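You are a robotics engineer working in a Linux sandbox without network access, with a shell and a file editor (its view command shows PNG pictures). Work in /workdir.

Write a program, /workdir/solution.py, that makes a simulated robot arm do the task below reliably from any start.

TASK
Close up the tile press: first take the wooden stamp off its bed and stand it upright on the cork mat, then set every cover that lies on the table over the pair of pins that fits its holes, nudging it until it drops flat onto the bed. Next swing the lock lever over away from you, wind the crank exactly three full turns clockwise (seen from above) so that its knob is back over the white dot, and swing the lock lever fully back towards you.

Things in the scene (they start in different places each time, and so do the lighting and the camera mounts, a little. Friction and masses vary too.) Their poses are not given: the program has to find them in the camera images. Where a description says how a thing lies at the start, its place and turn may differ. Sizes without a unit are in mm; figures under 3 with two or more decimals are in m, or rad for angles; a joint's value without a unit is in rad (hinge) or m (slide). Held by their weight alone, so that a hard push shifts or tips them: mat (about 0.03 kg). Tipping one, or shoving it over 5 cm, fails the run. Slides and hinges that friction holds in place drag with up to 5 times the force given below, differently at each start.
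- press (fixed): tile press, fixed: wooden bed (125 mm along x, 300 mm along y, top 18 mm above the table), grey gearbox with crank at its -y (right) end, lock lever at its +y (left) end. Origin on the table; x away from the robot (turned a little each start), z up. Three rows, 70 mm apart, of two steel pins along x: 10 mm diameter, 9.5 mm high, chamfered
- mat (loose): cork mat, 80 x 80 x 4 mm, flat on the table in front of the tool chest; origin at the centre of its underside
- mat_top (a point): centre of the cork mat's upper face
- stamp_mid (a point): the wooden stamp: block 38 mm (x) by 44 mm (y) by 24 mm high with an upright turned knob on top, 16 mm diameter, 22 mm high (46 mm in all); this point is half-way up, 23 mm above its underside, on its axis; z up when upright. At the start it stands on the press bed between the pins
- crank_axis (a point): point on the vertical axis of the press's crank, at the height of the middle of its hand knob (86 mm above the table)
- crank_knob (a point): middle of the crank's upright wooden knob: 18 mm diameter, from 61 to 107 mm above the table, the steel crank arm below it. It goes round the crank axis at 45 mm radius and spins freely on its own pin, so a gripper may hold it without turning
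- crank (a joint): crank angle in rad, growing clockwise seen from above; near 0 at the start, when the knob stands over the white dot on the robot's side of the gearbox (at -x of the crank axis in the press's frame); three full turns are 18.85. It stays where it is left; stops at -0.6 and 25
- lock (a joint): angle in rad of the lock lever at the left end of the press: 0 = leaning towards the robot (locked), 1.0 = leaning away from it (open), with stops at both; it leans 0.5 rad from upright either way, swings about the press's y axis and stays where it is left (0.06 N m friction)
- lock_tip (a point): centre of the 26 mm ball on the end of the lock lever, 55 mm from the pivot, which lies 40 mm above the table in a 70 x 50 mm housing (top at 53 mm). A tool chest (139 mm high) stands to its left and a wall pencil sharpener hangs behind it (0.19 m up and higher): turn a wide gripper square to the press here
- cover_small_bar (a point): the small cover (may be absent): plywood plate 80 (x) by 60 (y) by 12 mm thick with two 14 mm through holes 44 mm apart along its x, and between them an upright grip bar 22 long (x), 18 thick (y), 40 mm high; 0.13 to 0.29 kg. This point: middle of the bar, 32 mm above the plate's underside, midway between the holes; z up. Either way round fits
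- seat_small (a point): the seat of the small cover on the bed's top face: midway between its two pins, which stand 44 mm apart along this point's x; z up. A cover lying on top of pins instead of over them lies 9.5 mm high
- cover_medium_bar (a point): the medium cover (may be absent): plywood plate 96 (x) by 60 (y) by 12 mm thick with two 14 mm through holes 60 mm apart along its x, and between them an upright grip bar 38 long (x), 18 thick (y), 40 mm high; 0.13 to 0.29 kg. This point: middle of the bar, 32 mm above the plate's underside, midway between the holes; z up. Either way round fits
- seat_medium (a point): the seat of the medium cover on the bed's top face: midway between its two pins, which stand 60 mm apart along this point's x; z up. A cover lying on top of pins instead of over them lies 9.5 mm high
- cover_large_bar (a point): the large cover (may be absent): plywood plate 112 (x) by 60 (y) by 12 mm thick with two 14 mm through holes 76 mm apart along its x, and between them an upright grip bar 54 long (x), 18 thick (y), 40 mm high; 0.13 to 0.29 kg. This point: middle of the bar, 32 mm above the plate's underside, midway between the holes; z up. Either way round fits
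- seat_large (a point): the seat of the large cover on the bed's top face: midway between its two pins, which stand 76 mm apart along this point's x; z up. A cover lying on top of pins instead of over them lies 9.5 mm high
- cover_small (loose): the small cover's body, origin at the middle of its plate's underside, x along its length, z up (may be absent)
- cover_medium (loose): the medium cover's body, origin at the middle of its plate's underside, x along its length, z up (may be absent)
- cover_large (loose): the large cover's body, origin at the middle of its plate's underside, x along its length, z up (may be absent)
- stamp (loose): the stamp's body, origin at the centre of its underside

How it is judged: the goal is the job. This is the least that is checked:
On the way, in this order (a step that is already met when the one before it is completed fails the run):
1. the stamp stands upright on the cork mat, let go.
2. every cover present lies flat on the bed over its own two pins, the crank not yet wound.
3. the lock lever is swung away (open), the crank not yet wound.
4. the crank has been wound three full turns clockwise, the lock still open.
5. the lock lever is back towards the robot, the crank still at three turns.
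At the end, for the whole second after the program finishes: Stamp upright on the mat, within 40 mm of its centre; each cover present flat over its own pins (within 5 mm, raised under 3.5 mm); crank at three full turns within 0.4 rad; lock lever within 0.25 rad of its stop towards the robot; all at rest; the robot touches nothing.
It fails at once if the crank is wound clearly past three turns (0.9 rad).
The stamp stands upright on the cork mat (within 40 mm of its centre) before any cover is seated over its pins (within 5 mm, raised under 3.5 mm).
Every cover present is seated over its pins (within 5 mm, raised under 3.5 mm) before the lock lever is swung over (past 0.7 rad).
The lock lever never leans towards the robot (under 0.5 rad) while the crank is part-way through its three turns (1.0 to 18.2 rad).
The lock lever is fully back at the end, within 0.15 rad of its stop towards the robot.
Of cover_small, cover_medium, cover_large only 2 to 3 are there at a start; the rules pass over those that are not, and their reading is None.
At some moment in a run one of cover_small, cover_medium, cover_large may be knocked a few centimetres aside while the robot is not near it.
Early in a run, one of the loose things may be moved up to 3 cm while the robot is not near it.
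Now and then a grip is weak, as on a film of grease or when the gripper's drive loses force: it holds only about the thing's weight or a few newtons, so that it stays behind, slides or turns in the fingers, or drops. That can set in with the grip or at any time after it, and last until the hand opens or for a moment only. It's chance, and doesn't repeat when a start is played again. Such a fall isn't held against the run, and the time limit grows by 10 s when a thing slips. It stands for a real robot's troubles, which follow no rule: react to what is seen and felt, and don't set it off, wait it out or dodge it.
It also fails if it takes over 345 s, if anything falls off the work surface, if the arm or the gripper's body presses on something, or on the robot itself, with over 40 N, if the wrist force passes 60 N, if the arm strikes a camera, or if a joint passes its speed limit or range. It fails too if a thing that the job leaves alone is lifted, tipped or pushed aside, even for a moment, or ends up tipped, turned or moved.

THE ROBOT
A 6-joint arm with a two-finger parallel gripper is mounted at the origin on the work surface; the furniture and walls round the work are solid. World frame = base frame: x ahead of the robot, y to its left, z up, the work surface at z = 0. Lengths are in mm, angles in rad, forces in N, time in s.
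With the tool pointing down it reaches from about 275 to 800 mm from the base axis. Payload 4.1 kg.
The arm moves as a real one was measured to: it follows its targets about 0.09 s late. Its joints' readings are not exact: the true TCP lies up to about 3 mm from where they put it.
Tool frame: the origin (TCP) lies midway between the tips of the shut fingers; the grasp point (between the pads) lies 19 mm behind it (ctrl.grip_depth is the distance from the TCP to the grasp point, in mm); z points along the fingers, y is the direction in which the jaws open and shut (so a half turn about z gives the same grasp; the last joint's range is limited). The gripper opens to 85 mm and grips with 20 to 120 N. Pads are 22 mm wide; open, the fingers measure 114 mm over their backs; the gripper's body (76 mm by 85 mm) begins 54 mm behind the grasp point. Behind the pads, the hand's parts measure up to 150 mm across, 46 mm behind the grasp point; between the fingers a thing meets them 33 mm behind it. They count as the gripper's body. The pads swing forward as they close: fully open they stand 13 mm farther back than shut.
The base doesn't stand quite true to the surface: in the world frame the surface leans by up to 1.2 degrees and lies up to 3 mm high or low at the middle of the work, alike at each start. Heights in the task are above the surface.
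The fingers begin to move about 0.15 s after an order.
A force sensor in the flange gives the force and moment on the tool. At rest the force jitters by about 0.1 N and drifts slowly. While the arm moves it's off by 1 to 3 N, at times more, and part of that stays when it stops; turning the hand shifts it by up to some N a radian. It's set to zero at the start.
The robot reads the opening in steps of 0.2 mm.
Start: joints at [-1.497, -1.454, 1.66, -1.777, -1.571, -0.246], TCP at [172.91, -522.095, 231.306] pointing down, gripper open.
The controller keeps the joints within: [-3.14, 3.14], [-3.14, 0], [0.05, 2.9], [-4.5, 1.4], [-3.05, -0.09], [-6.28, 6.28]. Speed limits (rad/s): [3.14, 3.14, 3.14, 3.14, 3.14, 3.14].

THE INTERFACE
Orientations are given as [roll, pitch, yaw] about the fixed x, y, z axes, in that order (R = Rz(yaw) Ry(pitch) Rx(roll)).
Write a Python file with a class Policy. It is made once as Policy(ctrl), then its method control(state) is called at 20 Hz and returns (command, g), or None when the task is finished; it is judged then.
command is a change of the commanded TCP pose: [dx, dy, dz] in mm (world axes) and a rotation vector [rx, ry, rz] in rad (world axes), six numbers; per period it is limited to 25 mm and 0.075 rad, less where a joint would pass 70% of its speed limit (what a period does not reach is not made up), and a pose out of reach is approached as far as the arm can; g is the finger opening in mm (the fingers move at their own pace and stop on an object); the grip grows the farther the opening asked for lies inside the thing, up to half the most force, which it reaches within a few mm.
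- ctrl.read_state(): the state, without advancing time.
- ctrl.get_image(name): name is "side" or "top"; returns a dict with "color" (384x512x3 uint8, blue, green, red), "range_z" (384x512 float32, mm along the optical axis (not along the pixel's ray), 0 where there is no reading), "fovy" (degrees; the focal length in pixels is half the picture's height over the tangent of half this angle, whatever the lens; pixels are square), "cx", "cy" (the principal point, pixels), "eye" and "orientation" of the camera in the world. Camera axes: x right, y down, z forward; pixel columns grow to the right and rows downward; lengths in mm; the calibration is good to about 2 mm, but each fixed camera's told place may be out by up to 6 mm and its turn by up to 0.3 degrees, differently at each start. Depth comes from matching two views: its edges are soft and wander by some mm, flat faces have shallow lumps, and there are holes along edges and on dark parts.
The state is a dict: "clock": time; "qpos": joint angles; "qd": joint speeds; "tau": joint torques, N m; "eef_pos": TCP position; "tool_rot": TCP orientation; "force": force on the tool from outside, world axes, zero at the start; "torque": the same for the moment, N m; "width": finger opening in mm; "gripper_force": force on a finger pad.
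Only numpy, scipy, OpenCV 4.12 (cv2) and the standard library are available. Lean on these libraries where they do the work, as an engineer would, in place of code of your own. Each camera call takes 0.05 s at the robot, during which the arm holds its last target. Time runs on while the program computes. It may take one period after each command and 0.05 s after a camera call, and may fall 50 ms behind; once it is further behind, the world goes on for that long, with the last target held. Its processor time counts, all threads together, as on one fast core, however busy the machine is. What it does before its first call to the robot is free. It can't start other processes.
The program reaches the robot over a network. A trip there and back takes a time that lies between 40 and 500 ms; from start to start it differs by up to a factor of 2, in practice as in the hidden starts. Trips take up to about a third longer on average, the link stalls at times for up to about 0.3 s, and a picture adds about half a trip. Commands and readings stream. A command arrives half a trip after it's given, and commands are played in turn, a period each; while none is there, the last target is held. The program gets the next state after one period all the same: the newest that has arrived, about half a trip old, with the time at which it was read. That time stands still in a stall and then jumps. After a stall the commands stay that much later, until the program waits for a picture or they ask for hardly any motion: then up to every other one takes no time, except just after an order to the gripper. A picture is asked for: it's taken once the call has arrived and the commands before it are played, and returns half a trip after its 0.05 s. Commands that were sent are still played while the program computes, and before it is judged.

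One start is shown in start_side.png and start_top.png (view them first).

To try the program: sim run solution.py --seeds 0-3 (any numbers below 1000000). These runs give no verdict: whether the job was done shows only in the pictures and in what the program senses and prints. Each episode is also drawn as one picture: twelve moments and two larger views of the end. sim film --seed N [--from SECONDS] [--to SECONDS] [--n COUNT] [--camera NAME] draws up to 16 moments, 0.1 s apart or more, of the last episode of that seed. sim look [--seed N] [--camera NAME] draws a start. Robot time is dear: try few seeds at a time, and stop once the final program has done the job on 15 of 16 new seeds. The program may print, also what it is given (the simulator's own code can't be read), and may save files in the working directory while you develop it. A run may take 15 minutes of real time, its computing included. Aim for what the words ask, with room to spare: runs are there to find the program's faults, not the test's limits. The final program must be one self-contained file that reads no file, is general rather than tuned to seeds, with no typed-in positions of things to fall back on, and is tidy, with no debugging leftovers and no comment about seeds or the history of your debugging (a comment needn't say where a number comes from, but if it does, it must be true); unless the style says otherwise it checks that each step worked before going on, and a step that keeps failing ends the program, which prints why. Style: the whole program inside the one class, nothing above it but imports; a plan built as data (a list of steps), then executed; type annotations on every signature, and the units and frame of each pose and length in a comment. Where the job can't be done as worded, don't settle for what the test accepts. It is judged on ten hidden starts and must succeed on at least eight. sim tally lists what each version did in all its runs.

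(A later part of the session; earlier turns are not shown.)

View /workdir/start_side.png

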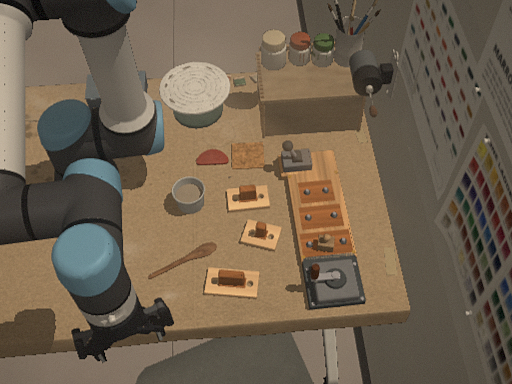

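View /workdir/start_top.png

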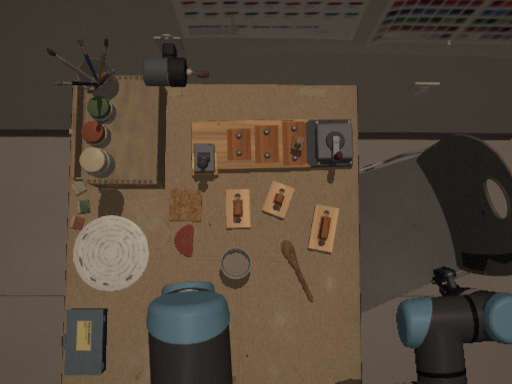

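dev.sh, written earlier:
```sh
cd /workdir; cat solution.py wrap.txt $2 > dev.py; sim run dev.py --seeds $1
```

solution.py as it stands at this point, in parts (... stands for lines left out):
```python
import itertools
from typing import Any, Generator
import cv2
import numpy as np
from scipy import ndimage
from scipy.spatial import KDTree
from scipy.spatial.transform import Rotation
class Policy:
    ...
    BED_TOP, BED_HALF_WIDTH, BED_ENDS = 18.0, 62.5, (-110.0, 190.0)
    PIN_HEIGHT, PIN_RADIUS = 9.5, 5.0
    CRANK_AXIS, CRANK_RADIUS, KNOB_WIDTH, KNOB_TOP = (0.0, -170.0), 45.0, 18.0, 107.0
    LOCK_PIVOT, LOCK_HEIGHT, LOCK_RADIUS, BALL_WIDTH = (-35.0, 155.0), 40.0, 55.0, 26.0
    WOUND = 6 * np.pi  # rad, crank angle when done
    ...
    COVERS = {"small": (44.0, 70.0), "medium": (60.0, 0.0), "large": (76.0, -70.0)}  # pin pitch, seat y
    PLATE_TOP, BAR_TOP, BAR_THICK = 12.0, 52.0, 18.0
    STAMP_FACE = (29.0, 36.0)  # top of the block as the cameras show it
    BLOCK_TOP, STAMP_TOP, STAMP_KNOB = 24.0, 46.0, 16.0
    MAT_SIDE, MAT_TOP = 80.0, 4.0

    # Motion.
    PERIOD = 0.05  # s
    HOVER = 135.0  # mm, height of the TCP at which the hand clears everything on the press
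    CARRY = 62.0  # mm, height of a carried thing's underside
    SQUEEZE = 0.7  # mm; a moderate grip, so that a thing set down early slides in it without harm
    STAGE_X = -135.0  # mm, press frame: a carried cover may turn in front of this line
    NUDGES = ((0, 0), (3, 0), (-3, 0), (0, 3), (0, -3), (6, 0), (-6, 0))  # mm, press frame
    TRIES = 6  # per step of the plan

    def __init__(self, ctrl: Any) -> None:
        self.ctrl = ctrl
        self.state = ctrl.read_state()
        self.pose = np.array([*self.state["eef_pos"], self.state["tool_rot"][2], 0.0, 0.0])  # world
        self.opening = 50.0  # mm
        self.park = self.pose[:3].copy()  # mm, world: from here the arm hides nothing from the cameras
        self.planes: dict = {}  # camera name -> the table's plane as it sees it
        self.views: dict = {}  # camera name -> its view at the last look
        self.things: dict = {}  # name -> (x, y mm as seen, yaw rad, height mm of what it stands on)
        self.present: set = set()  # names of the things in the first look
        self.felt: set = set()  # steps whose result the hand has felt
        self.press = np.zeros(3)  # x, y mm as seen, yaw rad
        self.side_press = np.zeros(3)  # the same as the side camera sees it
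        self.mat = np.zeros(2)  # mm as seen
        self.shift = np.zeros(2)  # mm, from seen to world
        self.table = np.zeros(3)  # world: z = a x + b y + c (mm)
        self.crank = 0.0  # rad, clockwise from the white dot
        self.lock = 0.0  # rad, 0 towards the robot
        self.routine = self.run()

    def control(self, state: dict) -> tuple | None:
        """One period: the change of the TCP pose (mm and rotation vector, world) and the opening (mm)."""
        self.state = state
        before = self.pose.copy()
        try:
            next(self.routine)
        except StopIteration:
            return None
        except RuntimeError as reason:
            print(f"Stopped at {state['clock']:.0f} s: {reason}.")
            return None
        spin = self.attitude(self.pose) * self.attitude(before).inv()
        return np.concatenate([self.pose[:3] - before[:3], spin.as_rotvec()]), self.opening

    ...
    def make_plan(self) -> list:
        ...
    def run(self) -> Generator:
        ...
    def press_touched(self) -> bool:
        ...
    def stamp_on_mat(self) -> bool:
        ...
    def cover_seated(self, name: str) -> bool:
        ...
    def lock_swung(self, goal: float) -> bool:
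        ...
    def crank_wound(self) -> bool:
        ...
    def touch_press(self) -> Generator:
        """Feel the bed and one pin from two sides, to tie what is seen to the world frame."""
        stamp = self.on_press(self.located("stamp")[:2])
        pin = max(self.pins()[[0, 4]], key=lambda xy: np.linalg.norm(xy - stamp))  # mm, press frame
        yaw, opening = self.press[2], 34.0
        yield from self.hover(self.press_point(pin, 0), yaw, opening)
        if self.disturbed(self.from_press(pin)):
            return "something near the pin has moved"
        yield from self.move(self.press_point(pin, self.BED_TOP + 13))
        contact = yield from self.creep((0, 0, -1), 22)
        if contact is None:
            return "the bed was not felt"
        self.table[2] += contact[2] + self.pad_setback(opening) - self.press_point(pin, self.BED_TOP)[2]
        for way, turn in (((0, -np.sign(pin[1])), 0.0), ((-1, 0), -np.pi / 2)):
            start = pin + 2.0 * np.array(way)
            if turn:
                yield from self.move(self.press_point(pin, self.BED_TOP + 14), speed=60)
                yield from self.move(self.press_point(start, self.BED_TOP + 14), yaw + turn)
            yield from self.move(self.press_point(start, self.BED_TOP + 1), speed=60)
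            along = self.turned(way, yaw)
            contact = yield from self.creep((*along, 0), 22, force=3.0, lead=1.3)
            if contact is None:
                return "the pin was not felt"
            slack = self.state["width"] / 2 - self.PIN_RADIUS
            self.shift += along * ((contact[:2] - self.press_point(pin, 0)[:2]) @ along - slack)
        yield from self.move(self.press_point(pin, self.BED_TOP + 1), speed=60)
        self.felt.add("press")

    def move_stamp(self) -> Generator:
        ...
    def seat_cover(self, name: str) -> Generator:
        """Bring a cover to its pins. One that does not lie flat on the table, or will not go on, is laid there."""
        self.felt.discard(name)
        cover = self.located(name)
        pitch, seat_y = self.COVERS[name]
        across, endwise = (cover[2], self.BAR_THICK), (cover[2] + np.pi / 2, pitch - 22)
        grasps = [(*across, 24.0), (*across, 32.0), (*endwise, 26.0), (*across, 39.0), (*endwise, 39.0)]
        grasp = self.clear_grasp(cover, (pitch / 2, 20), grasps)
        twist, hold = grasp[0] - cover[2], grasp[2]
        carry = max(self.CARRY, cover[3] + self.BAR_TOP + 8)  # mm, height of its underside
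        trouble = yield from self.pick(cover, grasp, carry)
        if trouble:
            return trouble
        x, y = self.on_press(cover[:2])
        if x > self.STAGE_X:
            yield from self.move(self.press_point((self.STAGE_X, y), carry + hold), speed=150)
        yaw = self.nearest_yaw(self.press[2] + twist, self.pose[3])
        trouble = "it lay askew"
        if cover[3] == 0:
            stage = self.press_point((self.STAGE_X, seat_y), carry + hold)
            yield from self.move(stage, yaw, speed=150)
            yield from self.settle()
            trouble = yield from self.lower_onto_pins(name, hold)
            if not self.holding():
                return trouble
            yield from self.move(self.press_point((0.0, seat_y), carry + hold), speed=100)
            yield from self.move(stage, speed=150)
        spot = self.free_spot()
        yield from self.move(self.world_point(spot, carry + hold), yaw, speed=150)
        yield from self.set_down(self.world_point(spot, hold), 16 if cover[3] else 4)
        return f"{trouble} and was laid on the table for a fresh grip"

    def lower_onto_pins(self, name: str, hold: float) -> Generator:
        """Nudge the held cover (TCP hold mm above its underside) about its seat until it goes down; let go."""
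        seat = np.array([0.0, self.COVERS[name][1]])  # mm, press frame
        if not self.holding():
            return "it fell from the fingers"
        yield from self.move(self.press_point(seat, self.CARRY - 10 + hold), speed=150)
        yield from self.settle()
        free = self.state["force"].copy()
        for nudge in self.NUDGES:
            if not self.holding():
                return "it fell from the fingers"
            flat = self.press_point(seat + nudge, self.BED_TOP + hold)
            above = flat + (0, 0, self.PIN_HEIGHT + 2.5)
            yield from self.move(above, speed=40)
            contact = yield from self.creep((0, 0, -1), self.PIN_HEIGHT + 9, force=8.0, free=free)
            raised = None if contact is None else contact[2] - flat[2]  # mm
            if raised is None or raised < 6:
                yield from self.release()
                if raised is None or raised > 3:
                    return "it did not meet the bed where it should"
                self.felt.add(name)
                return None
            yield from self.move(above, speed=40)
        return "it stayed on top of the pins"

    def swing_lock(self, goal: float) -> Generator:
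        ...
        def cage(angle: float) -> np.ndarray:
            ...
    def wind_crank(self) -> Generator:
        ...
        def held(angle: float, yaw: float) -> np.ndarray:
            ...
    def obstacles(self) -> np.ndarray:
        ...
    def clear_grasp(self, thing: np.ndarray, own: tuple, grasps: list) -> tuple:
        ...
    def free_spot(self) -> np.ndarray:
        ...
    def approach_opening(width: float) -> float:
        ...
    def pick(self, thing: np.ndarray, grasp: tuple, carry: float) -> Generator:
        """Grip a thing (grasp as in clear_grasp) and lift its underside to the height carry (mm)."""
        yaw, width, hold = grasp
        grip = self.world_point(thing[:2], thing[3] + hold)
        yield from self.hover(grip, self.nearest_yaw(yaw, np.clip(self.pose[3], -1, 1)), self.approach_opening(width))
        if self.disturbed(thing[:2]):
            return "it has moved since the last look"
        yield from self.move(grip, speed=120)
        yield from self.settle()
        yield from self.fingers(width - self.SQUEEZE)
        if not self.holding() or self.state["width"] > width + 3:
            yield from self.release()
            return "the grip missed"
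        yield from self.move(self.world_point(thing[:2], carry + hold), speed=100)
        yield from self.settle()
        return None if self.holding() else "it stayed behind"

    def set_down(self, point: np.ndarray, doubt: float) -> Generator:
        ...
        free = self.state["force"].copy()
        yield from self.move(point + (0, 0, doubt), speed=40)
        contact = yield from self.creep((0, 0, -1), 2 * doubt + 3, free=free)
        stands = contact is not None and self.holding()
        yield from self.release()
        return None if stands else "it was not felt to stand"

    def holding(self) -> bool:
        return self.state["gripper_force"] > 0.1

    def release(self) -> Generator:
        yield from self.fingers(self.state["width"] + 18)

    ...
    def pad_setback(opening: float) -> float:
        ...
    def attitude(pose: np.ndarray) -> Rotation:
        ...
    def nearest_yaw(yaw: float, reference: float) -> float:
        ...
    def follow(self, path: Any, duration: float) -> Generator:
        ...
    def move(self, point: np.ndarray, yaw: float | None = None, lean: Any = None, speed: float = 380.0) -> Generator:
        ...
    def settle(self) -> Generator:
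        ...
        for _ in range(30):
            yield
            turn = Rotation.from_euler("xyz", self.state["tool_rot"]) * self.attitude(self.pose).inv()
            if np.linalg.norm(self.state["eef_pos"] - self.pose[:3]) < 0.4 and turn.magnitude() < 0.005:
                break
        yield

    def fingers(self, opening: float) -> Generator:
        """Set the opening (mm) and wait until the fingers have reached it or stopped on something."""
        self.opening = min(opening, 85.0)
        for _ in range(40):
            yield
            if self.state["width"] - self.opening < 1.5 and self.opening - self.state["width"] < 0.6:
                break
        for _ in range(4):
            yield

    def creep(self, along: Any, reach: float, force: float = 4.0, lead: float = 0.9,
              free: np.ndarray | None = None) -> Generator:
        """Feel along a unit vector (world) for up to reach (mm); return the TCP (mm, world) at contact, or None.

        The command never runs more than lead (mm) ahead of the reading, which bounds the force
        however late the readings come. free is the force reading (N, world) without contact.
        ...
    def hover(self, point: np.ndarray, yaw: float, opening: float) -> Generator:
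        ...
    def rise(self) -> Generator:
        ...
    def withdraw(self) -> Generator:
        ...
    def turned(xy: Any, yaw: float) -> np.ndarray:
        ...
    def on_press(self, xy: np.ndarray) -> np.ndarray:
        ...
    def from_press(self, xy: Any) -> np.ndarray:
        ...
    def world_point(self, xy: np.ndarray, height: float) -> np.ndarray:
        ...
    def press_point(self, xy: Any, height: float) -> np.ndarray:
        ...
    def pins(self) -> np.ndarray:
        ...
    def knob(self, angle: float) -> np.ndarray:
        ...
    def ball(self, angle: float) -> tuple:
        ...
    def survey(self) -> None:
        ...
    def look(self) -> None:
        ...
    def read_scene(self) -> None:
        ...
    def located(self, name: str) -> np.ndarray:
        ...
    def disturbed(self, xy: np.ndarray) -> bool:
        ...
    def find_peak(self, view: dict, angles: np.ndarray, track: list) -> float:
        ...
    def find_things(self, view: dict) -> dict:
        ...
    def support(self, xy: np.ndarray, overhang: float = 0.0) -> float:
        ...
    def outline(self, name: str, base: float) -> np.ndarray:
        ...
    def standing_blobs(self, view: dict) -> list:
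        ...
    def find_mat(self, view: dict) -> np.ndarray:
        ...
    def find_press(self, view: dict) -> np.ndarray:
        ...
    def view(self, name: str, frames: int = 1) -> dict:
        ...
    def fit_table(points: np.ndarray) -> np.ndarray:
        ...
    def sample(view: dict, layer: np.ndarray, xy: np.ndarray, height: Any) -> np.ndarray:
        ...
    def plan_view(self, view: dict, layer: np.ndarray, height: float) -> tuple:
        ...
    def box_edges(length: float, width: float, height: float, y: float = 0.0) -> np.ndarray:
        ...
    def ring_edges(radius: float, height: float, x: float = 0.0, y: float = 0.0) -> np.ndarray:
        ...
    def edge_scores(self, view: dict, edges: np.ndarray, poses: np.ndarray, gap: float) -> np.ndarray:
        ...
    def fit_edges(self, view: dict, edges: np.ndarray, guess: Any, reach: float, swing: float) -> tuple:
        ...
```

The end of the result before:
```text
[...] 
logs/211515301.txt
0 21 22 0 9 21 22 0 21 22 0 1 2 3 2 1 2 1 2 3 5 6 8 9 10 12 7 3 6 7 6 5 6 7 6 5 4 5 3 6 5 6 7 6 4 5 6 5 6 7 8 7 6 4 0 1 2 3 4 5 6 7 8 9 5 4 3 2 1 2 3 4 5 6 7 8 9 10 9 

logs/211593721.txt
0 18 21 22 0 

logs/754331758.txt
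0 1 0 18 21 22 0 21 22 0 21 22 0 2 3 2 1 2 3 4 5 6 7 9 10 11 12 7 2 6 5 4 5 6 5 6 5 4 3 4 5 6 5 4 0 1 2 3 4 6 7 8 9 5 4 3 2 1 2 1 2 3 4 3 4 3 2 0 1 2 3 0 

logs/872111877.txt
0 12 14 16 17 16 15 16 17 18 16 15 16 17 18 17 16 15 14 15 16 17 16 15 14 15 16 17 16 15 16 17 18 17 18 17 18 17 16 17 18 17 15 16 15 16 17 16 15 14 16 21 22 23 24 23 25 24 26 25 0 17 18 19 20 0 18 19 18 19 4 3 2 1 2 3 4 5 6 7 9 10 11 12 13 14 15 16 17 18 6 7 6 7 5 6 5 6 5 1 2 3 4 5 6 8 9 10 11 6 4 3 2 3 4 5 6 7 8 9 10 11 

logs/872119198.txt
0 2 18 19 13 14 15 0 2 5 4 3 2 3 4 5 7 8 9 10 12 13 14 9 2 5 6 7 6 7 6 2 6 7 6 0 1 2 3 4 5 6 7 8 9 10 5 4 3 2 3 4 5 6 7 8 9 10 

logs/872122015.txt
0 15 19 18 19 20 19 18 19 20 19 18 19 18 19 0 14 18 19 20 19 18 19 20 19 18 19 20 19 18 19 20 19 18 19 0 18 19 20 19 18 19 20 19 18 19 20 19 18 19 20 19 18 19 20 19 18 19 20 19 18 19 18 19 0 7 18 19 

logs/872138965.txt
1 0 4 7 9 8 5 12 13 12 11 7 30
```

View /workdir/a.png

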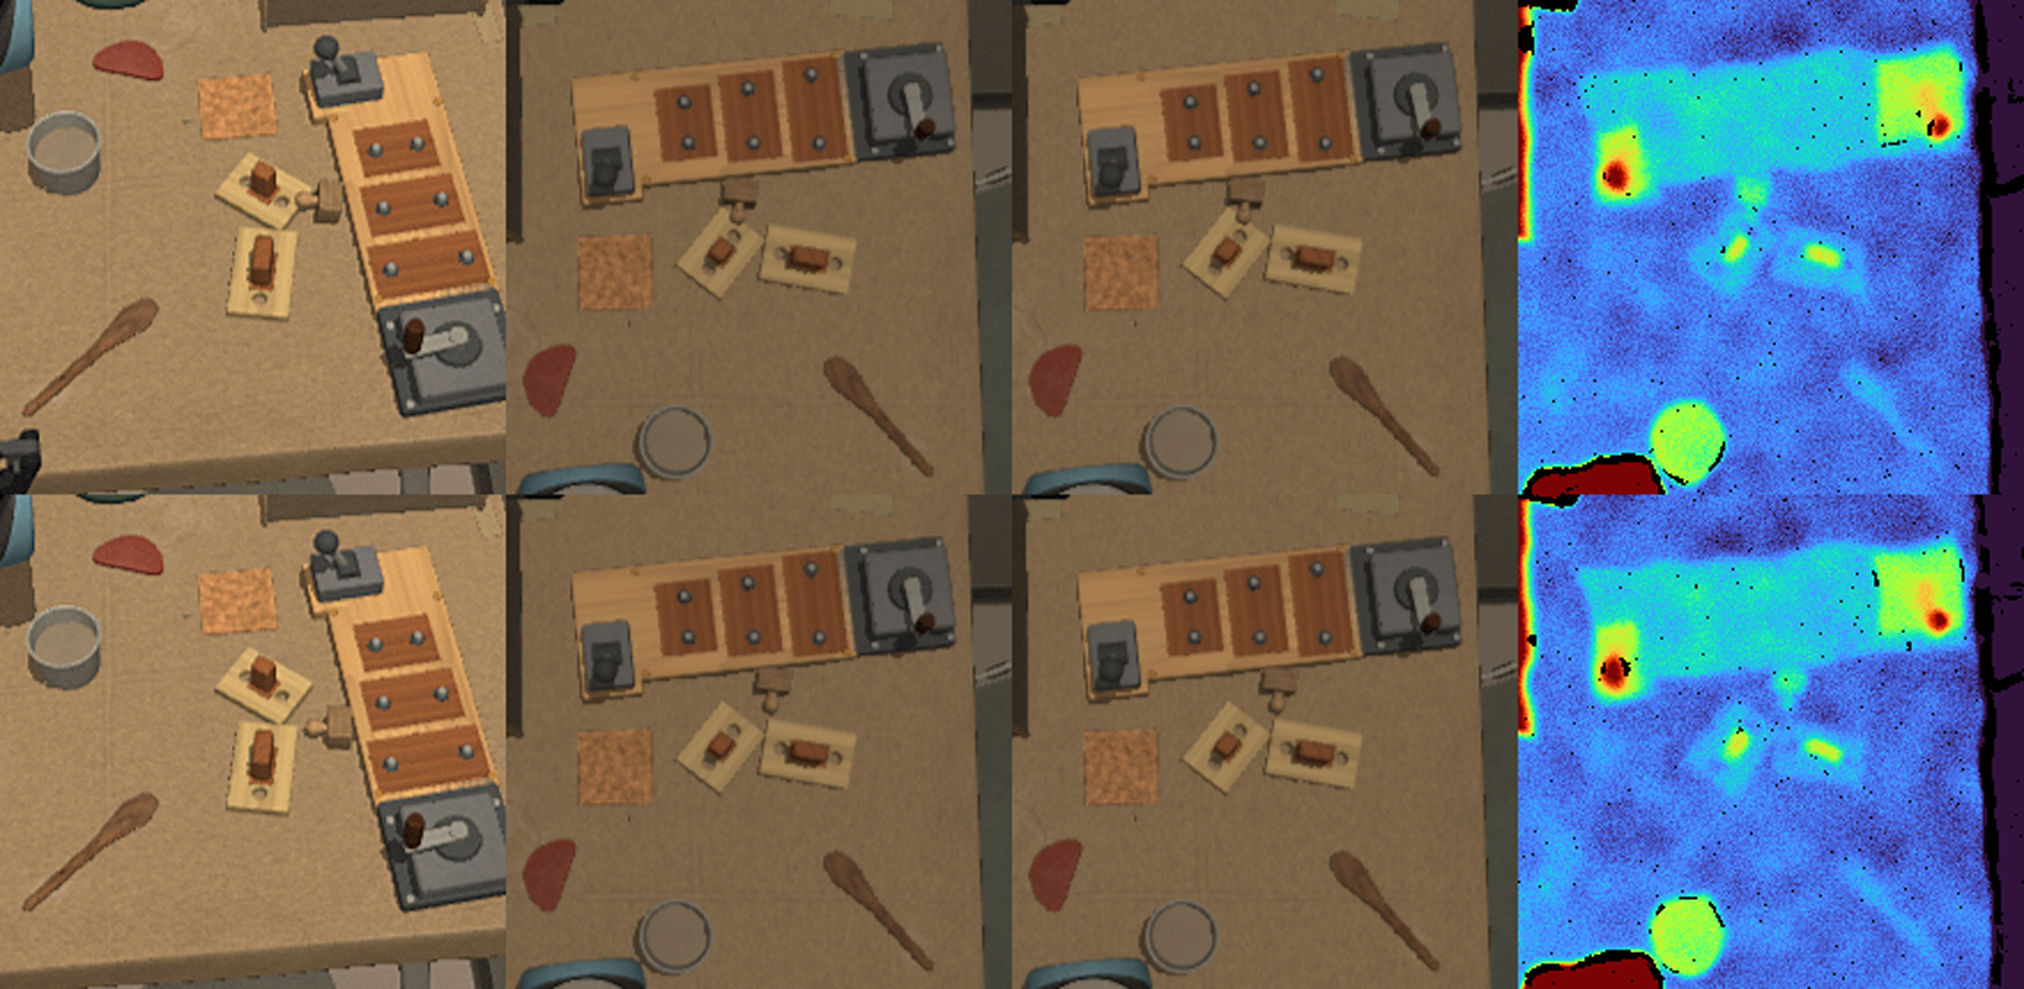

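```bash
cd /workdir; python3 - <<'E'
import re
s=open('solution.py').read()
def rep(a,b):
    global s
    assert s.count(a)==1,(s.count(a),a); s=s.replace(a,b)
rep("    SQUEEZE = 0.7  # mm; a moderate grip, so that a thing set down early slides in it without harm\n",
"    LIGHT_GRIP = 8.0  # N on a pad: a thing that meets its support early slides in this grip without harm\n")
rep("""        self.park =""","""        self.light_opening = 0.0  # mm: gives the light grip on what is held
        self.park =""")
rep("""        yield from self.fingers(width - self.SQUEEZE)
        if not self.holding() or self.state["width"] > width + 3:
            yield from self.release()
            return "the grip missed"
""","""        if not (yield from self.grip(width)):
            yield from self.release()
            return "the grip missed or was weak"
""")
rep("""    def holding(self)""","""    def grip(self, width: float) -> Generator:
        \"\"\"Find the light grip on a part of this width (mm), then tighten it for carrying; False on failure.\"\"\"
        yield from self.fingers(width - 0.2)
        for _ in range(7):
            excess = self.state["gripper_force"] - self.LIGHT_GRIP  # N
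            if self.state["width"] > width + 3:
                break
            if abs(excess) < 2:
                self.light_opening = self.opening
                yield from self.fingers(self.opening - 1.0)
                return True
            yield from self.fingers(self.opening + (excess / 22 if excess > -6 else -0.45))
        return False

    def holding(self)""")
rep("""        yield from self.settle()
        if not self.holding():
            return "it fell from the fingers"
        free = self.state["force"].copy()
        yield from self.move(point""","""        yield from self.settle()
        yield from self.fingers(self.light_opening)
        if not self.holding():
            return "it fell from the fingers"
        free = self.state["force"].copy()
        yield from self.move(point""")
rep("""        yield from self.settle()
        free = self.state["force"].copy()
        for nudge""","""        yield from self.settle()
        yield from self.fingers(self.light_opening)
        free = self.state["force"].copy()
        for nudge""")
rep("force=8.0, free=free","force=6.0, free=free")
rep("""            raised = None if contact is None else contact[2] - flat[2]  # mm
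            if raised is None or raised < 6:
                yield from self.release()
                if raised is None or raised > 3:
                    return "it did not meet the bed where it should"
""","""            raised = -np.inf if contact is None else contact[2] - flat[2]  # mm
            if not 6 < raised < self.PIN_HEIGHT + 2.2:
                yield from self.release()
                if abs(raised) > 3:
                    return "it had slid in the fingers"
""")
rep("self.creep((0, 0, -1), 22)","self.creep((0, 0, -1), 25)")
m=re.search(r'    def fingers\(.*?\n(?=\n    def )',s,re.S)
s=s[:m.start()]+'''    def fingers(self, opening: float) -> Generator:
        """Set the opening (mm) and wait until the fingers have reached it or stopped on something."""
        self.opening = min(opening, 85.0)
        done = self.state["clock"] + 0.65  # s: the order's way there, the fingers' delay and the reading's way back
        for _ in range(45):
            yield
            if abs(self.state["width"] - self.opening) > 1.5:
                done = max(done, self.state["clock"] + 0.2)
            elif self.state["clock"] > done:
                break
'''+s[m.end():]
open('solution.py','w').write(s)
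E
cat >> wrap.txt <<'E'
    def grip(s,w):
        t=s.state['clock']; r=yield from super().grip(w); print('     grip',w,r,'light %.2f w %.2f gf %.1f dt %.1f'%(s.light_opening,s.state['width'],s.state['gripper_force'],s.state['clock']-t)); return r
E
python3 - <<'E'
s=open('/workdir/injA.txt').read()
s=s.replace("(d['k']==0 and x<-45)","(d['k']==0 and x<-125)").replace("-137<x<-133 and abs(y-70)<40","-137<x<-133 and abs(y-70)<20").replace("len(s.felt)==3 and x>-25","len(s.felt)==2 and x>-25 and d['t']<-300")
open('/workdir/injA.txt','w').write(s)
s=open('/workdir/injC.txt').read()
s=s[:s.index('    def control')].replace('[8,14,0','[8,20,8')+"    def swing_lock(s,g): raise RuntimeError('test over')\n"
open('/workdir/injC.txt','w').write(s)
s=open('/workdir/injA.txt').read()
s=s.replace("(d['k']==0 and x<-125)","(d['k']==0 and y>20)").replace("-137<x<-133 and abs(y-70)<20","-100<x<0 and abs(y-70)<3").replace("len(s.felt)==2 and x>-25 and d['t']<-300","len(s.felt)==3 and x>-70 and abs(y-70)>30 and d['t']<-300")
open('/workdir/injB.txt','w').write(s)
E
for x in A:1 B:9 C:6; do cat solution.py wrap.txt inj${x%:*}.txt > dev${x%:*}.py; sim run dev${x%:*}.py --seeds ${x#*:} > out${x%:*}.txt 2>&1 & done; bash dev.sh 18; wait; cat outA.txt outB.txt outC.txt
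```

```text
seed 18: ran (178.77 s, 1.46 s of it while the program computed)
  peaks (forces smoothed over 0.04 s; joint_speed as a share of its limit): {'wrist_N': 30.39, 'joint_speed': 0.6}
  printed:
    log 542600788
         look 0 mat [-152.7  111.3] sta [-17.2 -92.9 -37.   18. ] med [-165.   -61.5   10.6    0. ] sma [-233.8 -172.6  -55.5    0. ] crank 0.07 lock 0.01
         dist 0 False
         creep [ 0  0 -1] 12.84 of 25 t 5.9-12.8 gf 6.0
         creep [-0.1 -1.   0. ] 16.11 of 22 t 13.1-19.1 gf 1.9
         creep [-1.   0.1  0. ] 8.09 of 22 t 21.9-25.4 gf 2.5
         press [ 538.2 -148.9   -0.1] shift [-2.1  0. ] [-0.7 -6.2] dz 1.3 slope [-0.49, 0.66]
     25.9 s  locate the press by touch: carried out
         look 1 mat [-152.7  111.2] sta [-17.7 -92.7 -38.2  18. ] med [-165.2  -61.5   10.6    0. ] sma [-257.6 -213.3  -56.1    0. ] crank 0.07 lock 0.04
         grasp [13.8  2.5  6.4  4.4] -> (16.0, 27.0)
         dist 0 False
         grip 16.0 True light 14.53 w 13.94 gf 17.2 dt 4.4
         creep [ 0  0 -1] 5.4 of 11 t 44.9-48.1 gf 7.4
     48.9 s  stand the stamp on the mat: carried out
         look 2 mat [-152.7  111.2] sta [-153.6  107.6  -32.9    4. ] med [-165.2  -61.6   10.6    0. ] sma [-257.3 -213.3  -56.1    0. ] crank 0.10 lock 0.03
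         grasp [ 3.1  3.3  7.4  3.3 18.1] -> (22.0, 26.0)
         dist 12 False
         grip 22.0 True light 21.80 w 21.42 gf 31.3 dt 1.7
         creep [ 0  0 -1] 12.88 of 18.5 t 67.1-73.7 gf 11.9
     74.5 s  seat the small cover: carried out
         look 3 mat [-152.7  111.2] sta [-153.7  107.8  -33.1    4. ] med [-165.   -61.4   10.1    0. ] sma [-0.2 69.2  0.  18. ] crank 0.09 lock 0.00
         grasp [ 7.  14.2  8.4 20.7 20.7] -> (18.0, 24.0)
         dist 3 False
         grip 18.0 True light 17.80 w 17.51 gf 32.5 dt 1.6
         creep [ 0  0 -1] 11.9 of 18.5 t 90.5-96.1 gf 11.8
     96.9 s  seat the medium cover: carried out
         look 4 mat [-152.4  111.2] sta [-153.5  107.9  -33.1    4. ] med [ 0.4  0.1 -0.5 18. ] sma [-0.3 69.1  0.  18. ] crank 0.07 lock 0.01
         creep [ 0.9 -0.1 -0.5] 8.87 of 14 t 106.2-109.6 gf 7.6
    111.5 s  open the lock: carried out
         look 5 mat [-152.7  111.2] sta [-153.8  108.   -32.9    4. ] med [ 0.5  0.2 -0.4 18. ] sma [-0.1 69.2 -0.5 18. ] crank 0.09 lock 1.00
    159.3 s  wind the crank: carried out
         look 6 mat [-152.7  111.2] sta [-152.6  107.   -37.5    4. ] med [ 0.4  0.3 -0.5 18. ] sma [-0.3 69.   0.  18. ] crank 18.87 lock 1.00
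         creep [-0.9  0.1 -0.5] 7.43 of 14 t 168.2-172.1 gf 6.4
    174.0 s  close the lock: carried out
         look 7 mat [-152.7  111.2] sta [-153.6  107.9  -32.9    4. ] med [ 0.5  0.4 -0.5 18. ] sma [-0.1 69.1 -0.5 18. ] crank 18.85 lock 0.02
    175.9 s  every step is checked and done
seed 18 drawn, picture: /workdir/pics/film_34_18.png
1 run
seed 1: ran (176.95 s, 1.88 s of it while the program computed)
  peaks (forces smoothed over 0.04 s; joint_speed as a share of its limit): {'wrist_N': 18.76, 'joint_speed': 0.55}
  printed:
    log 542600641
         look 0 mat [-151.3  163.3] sta [ -9.1 -40.8  25.7  18. ] med [-130.7  -84.4  -91.5    0. ] sma [-141.8   41.2  -44.2    0. ] crank -0.07 lock 0.07
         dist 4 False
         creep [ 0  0 -1] 14.19 of 25 t 5.3-11.9 gf 3.4
         creep [ 0.1 -1.   0. ] 11.86 of 22 t 12.2-16.3 gf 2.6
         creep [-1.  -0.1  0. ] 7.21 of 22 t 19.1-21.7 gf 2.3
         press [ 558.  -147.2    0.1] shift [ 2.8 -6.4] [ 5.8 -8. ] dz -0.1 slope [-0.5, 0.53]
     22.3 s  locate the press by touch: carried out
         look 1 mat [-151.7  163.4] sta [ -9.1 -40.7  24.7  18. ] med [-130.8  -84.5  -91.5    0. ] sma [-142.3   41.2  -44.3    0. ] crank -0.12 lock 0.10
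         grasp [17.8 17.8 17.8 17.8] -> (16.0, 27.0)
         dist 4 False
         grip 16.0 True light 14.57 w 13.94 gf 16.9 dt 4.2
         INJECT drop 1 37.5
     39.2 s  stand the stamp on the mat: it fell from the fingers
         look 2 mat [-151.7  163.3] sta [-142.8  134.1   20.     4. ] med [-159.3  -43.7   73.6    0. ] sma [-143.    48.1  -43.4    0. ] crank -0.09 lock 0.08
         grasp [ 2.8 18.3 20.4 12.7] -> (16.0, 27.0)
         dist 0 False
         grip 16.0 True light 14.51 w 13.94 gf 17.5 dt 4.2
         creep [ 0  0 -1] 4.08 of 11 t 57.5-59.7 gf 7.7
     60.3 s  stand the stamp on the mat: carried out
         look 3 mat [-151.7  163.3] sta [-153.9  162.3  -68.2    4. ] med [-159.2  -43.7   73.6    0. ] sma [-142.1   48.3  -42.9    0. ] crank -0.12 lock 0.11
         grasp [10.4 17.6 11.6 24.6 24.6] -> (18.0, 24.0)
         dist 0 False
         grip 18.0 True light 17.68 w 17.51 gf 35.1 dt 2.1
         INJECT drop 2 72.2
     73.0 s  seat the small cover: it fell from the fingers
         look 4 mat [-151.7  163. ] sta [-153.7  162.2  -68.2    4. ] med [-159.2  -43.7   74.1    0. ] sma [-139.    90.2   -4.6    0. ] crank -0.14 lock 0.06
         grasp [10.9 18.7 12.7 23.2 22.8] -> (18.0, 24.0)
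         dist 0 False
         grip 18.0 True light 17.80 w 17.51 gf 32.0 dt 1.5
     85.4 s  seat the small cover: it stayed behind
         look 5 mat [-151.7  163. ] sta [-153.7  162.3  -68.2    4. ] med [-159.2  -43.8   74.1    0. ] sma [-139.    89.4   -5.2    0. ] crank -0.09 lock 0.14
         grasp [10.8 18.8 12.8 22.7 25.8] -> (18.0, 24.0)
         dist 1 False
         grip 18.0 True light 17.80 w 17.51 gf 32.0 dt 1.4
         INJECT drop 3 98.4
         creep [ 0  0 -1] -1.14 of 18.5 t 100.6-102.2 gf 6.0
    102.9 s  seat the small cover: it had slid in the fingers
         look 6 mat [-151.7  163.3] sta [-154.   162.5  -68.5    4. ] sma [-16.9  68.7  -0.5  18. ] med [-159.2  -43.9   74.1    0. ] crank -0.14 lock 0.09
         grasp [-0.6  7.4  2.7 14.4 14.4] -> (18.0, 32.0)
         dist 4 False
         grip 18.0 True light 17.69 w 17.51 gf 35.8 dt 2.1
         creep [ 0  0 -1] 24.89 of 35 t 120.1-129.3 gf 16.9
    130.0 s  seat the small cover: it lay askew and was laid on the table for a fresh grip
         look 7 mat [-151.7  163.4] sta [-154.1  162.1  -68.2    4. ] sma [-150.7 -159.3   -0.4    0. ] med [-159.4  -43.7   74.1    0. ] crank -0.10 lock 0.04
         grasp [10.  16.6 10.6 23.6 23.6] -> (18.0, 24.0)
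         dist 8 False
         grip 18.0 True light 17.80 w 17.51 gf 32.4 dt 1.5
         creep [ 0  0 -1] 12.4 of 18.5 t 145.3-150.1 gf 11.7
    150.9 s  seat the small cover: carried out
         look 8 mat [-151.7  163.4] sta [-153.7  162.2  -68.7    4. ] sma [-0.3 68.8 -0.4 18. ] med [-159.1  -43.7   73.6    0. ] crank -0.10 lock 0.08
         grasp [10.1 18.1 12.1 25.1 25.1] -> (18.0, 24.0)
         dist 0 False
         grip 18.0 True light 17.80 w 17.51 gf 32.3 dt 1.4
         creep [ 0  0 -1] 11.77 of 18.5 t 166.3-170.9 gf 12.1
    171.7 s  seat the medium cover: carried out
         look 9 mat [-151.7  163.4] sta [-153.7  162.1  -68.     4. ] sma [-0.1 68.9 -0.5 18. ] med [-0.2 -1.  -0.4 18. ] crank -0.09 lock 0.08
    Stopped at 174 s: test over.
seed 1 drawn, picture: /workdir/pics/film_36_1.png
1 run
seed 9: ran (239.18 s, 3.32 s of it while the program computed)
  peaks (forces smoothed over 0.04 s; joint_speed as a share of its limit): {'wrist_N': 16.96, 'joint_speed': 0.64}
  printed:
    log 542600755
         look 0 mat [-150.3  188.8] sta [ -8.3  34.  -48.   18. ] lar [-156.5 -118.1  -14.8    0. ] med [-186.9   74.8    3.6    0. ] sma [-143.   -21.    -2.4    0. ] crank -0.07 lock 0.02
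         dist 0 False
         creep [ 0  0 -1] 13.29 of 25 t 6.2-14.2 gf 3.0
         creep [-0.1  1.   0. ] 6.55 of 22 t 14.5-17.8 gf 2.1
         creep [-1.  -0.1  0. ] 9.26 of 22 t 20.6-24.9 gf 2.2
         press [ 568.3 -151.2    0.1] shift [-6.6  1.1] [-5.6 -2.3] dz 0.8 slope [-0.46, 0.61]
     25.4 s  locate the press by touch: carried out
         look 1 mat [-150.3  188.8] sta [ -8.2  33.9 -48.   18. ] lar [-156.6 -118.   -14.8    0. ] med [-187.1   74.8    3.6    0. ] sma [-143.2  -21.2   -2.4    0. ] crank -0.07 lock 0.02
         grasp [18. 18. 18. 18.] -> (16.0, 27.0)
         dist 0 False
         grip 16.0 True light 14.43 w 13.77 gf 17.6 dt 4.9
         INJECT drop 1 39.6
     40.5 s  stand the stamp on the mat: it stayed behind
         look 2 mat [-150.3  188.8] sta [  8.   31.9 -43.8  18. ] lar [-207.4  -71.7  -17.7    0. ] med [-186.9   74.9    3.6    0. ] sma [-142.7  -20.    -5.6    0. ] crank -0.05 lock 0.03
         grasp [14.6 14.6 14.6 14.6] -> (16.0, 27.0)
         dist 0 False
         grip 16.0 True light 14.43 w 13.77 gf 17.6 dt 4.9
         creep [ 0  0 -1] 4.83 of 11 t 61.4-64.9 gf 8.1
     65.7 s  stand the stamp on the mat: carried out
         look 3 mat [-150.1  188.8] sta [-150.5  189.4  -48.     4. ] lar [-207.6  -71.7  -17.7    0. ] med [-186.9   74.8    3.6    0. ] sma [-142.5  -20.1   -5.6    0. ] crank -0.07 lock 0.05
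         grasp [11.3 16.3 12.6 19.3 25.6] -> (18.0, 24.0)
         dist 1 False
         grip 18.0 True light 17.80 w 17.51 gf 32.0 dt 1.6
         INJECT drop 2 79.6
     81.7 s  seat the small cover: it fell from the fingers
         look 4 mat [-176.5  193.6] sta [-150.6  189.5  -48.     4. ] lar [-207.5  -71.5  -17.7    0. ] med [-186.9   74.9    3.6    0. ] sma [-84.6  68.7  16.8   0. ] crank -0.09 lock 0.06
         grasp [10.9 14.6 12.1  3.6] -> (16.0, 27.0)
         dist 0 False
         grip 16.0 True light 14.43 w 13.77 gf 17.4 dt 5.0
         creep [ 0  0 -1] 4.03 of 11 t 101.3-104.2 gf 8.2
    105.0 s  stand the stamp on the mat: carried out
         look 5 mat [-150.3  188.8] sta [-175.3  192.7  -47.7    4. ] lar [-207.3  -71.7  -17.7    0. ] med [-187.    75.     3.6    0. ] sma [-84.4  69.   16.8   0. ] crank -0.05 lock 0.02
         grasp [12.9 12.9 12.9 12.9] -> (16.0, 27.0)
         dist 0 False
         grip 16.0 True light 14.42 w 13.77 gf 17.5 dt 5.1
         creep [ 0  0 -1] 4.01 of 11 t 124.1-127.0 gf 8.1
    127.8 s  stand the stamp on the mat: carried out
         look 6 mat [-150.1  188.9] sta [-150.2  189.5  -48.     4. ] lar [-207.4  -71.6  -17.7    0. ] med [-186.9   75.     3.6    0. ] sma [-84.5  69.3  16.2   0. ] crank -0.07 lock 0.00
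         grasp [-2.   3.9 -5.6  9.4  6.3] -> (18.0, 39.0)
         dist 0 False
         grip 18.0 True light 18.31 w 17.85 gf 21.6 dt 2.8
    145.4 s  seat the small cover: it fell from the fingers
         look 7 mat [-191.3  193.6] sta [-149.9  189.9  -48.     0. ] sma [ 1.2 70.2  0.9 18. ] lar [-207.6  -71.5  -17.7    0. ] med [-186.9   74.8    3.6    0. ] crank -0.07 lock 0.01
         grasp [ 9.3 12.   9.6  3.4] -> (16.0, 27.0)
         dist 0 False
         grip 16.0 True light 14.44 w 13.77 gf 18.0 dt 4.9
         creep [ 0  0 -1] 7.46 of 11 t 165.1-170.1 gf 8.6
    170.9 s  stand the stamp on the mat: carried out
         look 8 mat [-150.4  188.9] sta [-190.8  195.8  -48.     4. ] sma [ 1.6 70.2  0.3 18. ] lar [-207.5  -71.5  -17.7    0. ] med [-187.1   74.8    3.6    0. ] crank -0.07 lock 0.05
         grasp [14.1 14.1 14.1 14.1] -> (16.0, 27.0)
         dist 0 False
         grip 16.0 True light 14.42 w 13.77 gf 17.5 dt 4.9
         creep [ 0  0 -1] 4.22 of 11 t 189.9-192.9 gf 8.2
    193.6 s  stand the stamp on the mat: carried out
         look 9 mat [-150.1  188.8] sta [-150.8  187.3  -46.7    4. ] sma [ 1.6 70.4  0.3 18. ] lar [-207.2  -71.8  -17.7    0. ] med [-187.    74.9    3.6    0. ] crank -0.07 lock 0.03
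         grasp [ 9.1 17.1 11.  24.  24. ] -> (18.0, 24.0)
         dist 0 False
         grip 18.0 True light 17.80 w 17.51 gf 32.0 dt 1.6
         creep [ 0  0 -1] 11.43 of 18.5 t 210.6-216.4 gf 12.7
    217.3 s  seat the medium cover: carried out
         look 10 mat [-150.1  188.8] sta [-150.8  187.3  -46.7    4. ] sma [ 1.5 70.2  0.9 18. ] med [-0.3 -0.1 -0.5 18. ] lar [-207.4  -71.5  -17.7    0. ] crank -0.05 lock 0.05
         grasp [ 9.1 17.1 11.1 24.1 24.1] -> (18.0, 24.0)
         dist 0 False
         grip 18.0 True light 17.80 w 17.51 gf 32.1 dt 1.6
         INJECT drop 3 230.7
    232.7 s  seat the large cover: it fell from the fingers
         look 11 mat [-191.3  192.9] sta [-150.3  187.4  -46.7    0. ] sma [ 1.5 70.4  0.9 18. ] med [-0.4 -0.4 -0.5 18. ] lar [-79.4 -73.2   3.7  18. ] crank -0.07 lock 0.03
    Stopped at 236 s: could not stand the stamp on the mat in 6 tries.
seed 9 drawn, picture: /workdir/pics/film_35_9.png
1 run
seed 6: ran (156.1 s, 1.54 s of it while the program computed)
  peaks (forces smoothed over 0.04 s; joint_speed as a share of its limit): {'wrist_N': 39.94, 'joint_speed': 0.44}
  printed:
    log 542600971
         look 0 mat [-160.    65.1] sta [  4.  -60.2 -31.   18. ] sma [-166.4  -54.9   56.2    0. ] med [-240.4 -177.9   27.9    0. ] crank -0.02 lock 0.11
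         dist 0 False
         creep [ 0  0 -1] 18.72 of 25 t 6.3-16.6 gf 3.0
         creep [-0. -1.  0.] 9.53 of 22 t 16.9-21.2 gf 2.2
         creep [-1.  0.  0.] 11.02 of 22 t 23.9-28.6 gf 2.3
         press [ 555.8 -135.3   -0. ] shift [1.8 0.9] [0.8 1.4] dz -4.6 slope [-0.29, 0.34]
     29.1 s  locate the press by touch: carried out
         look 1 mat [-157.1   90.7] sta [  3.6 -60.1 -29.3  18. ] sma [-154.5    0.3   58.3    0. ] med [-240.4 -177.8   27.9    0. ] crank -0.02 lock 0.09
         grasp [ 8.8 10.1  8.8  8.8] -> (16.0, 27.0)
         INJECT slid 8
         dist 2 False
         grip 16.0 True light 14.55 w 13.94 gf 16.4 dt 4.3
         creep [ 0  0 -1] -0.66 of 11 t 48.4-50.0 gf 8.5
     50.8 s  stand the stamp on the mat: carried out
         look 2 mat [-157.1   90.7] sta [-160.9   90.2  -28.1    4. ] sma [-154.5    0.5   58.1    0. ] med [-240.2 -177.7   27.9    0. ] crank 0.02 lock 0.11
         grasp [ 9.5 16.5 10.5 23.5 23.5] -> (18.0, 24.0)
         INJECT slid 20
         dist 0 False
         grip 18.0 True light 17.61 w 17.17 gf 25.0 dt 2.3
         creep [ 0  0 -1] -2.61 of 18.5 t 67.6-69.2 gf 15.6
     70.0 s  seat the small cover: it had slid in the fingers
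         look 3 mat [-157.4   90.7] sta [-158.9  105.6  -25.4    4. ] sma [-1.9 67.8 -0.8 18. ] med [-240.3 -177.8   27.9    0. ] crank -0.02 lock 0.11
         grasp [ 9.8 17.8 11.8 24.8 24.8] -> (18.0, 24.0)
         INJECT slid 8
         dist 0 False
         grip 18.0 True light 17.70 w 17.34 gf 30.6 dt 2.2
         creep [ 0  0 -1] 4.44 of 18.5 t 89.3-92.1 gf 13.4
         creep [ 0  0 -1] 4.43 of 18.5 t 92.9-95.8 gf 13.2
         creep [ 0  0 -1] 3.39 of 18.5 t 96.7-101.5 gf 12.3
         creep [ 0  0 -1] 3.86 of 18.5 t 102.3-106.8 gf 12.2
         creep [ 0  0 -1] 4.46 of 18.5 t 107.7-111.6 gf 13.2
         creep [ 0  0 -1] 2.23 of 18.5 t 112.5-115.2 gf 12.6
         creep [ 0  0 -1] 0.92 of 18.5 t 116.3-119.5 gf 12.1
         creep [ 0  0 -1] -1.46 of 11 t 125.5-127.1 gf 17.6
    127.9 s  seat the medium cover: it stayed on top of the pins and was laid on the table for a fresh grip
         look 4 mat [-157.1   90.7] sta [-158.7  105.7  -26.6    4. ] sma [-2.  68.2 -0.8 18. ] med [-169.4  -71.4    0.     0. ] crank -0.03 lock 0.14
         grasp [ 8.4 16.4 10.4 23.4 23.4] -> (18.0, 24.0)
         INJECT slid 0
         dist 1 False
         grip 18.0 True light 17.80 w 17.51 gf 32.3 dt 1.5
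         creep [ 0  0 -1] 12.19 of 18.5 t 143.5-149.6 gf 11.4
    150.4 s  seat the medium cover: carried out
         look 5 mat [-157.4   90.7] sta [-158.6  105.7  -26.6    4. ] sma [-2.1 68.4 -0.7 18. ] med [-0.7  0.4 -0.5 18. ] crank 0.00 lock 0.12
    Stopped at 153 s: test over.
seed 6 drawn, picture: /workdir/pics/film_33_6.png
1 run
```

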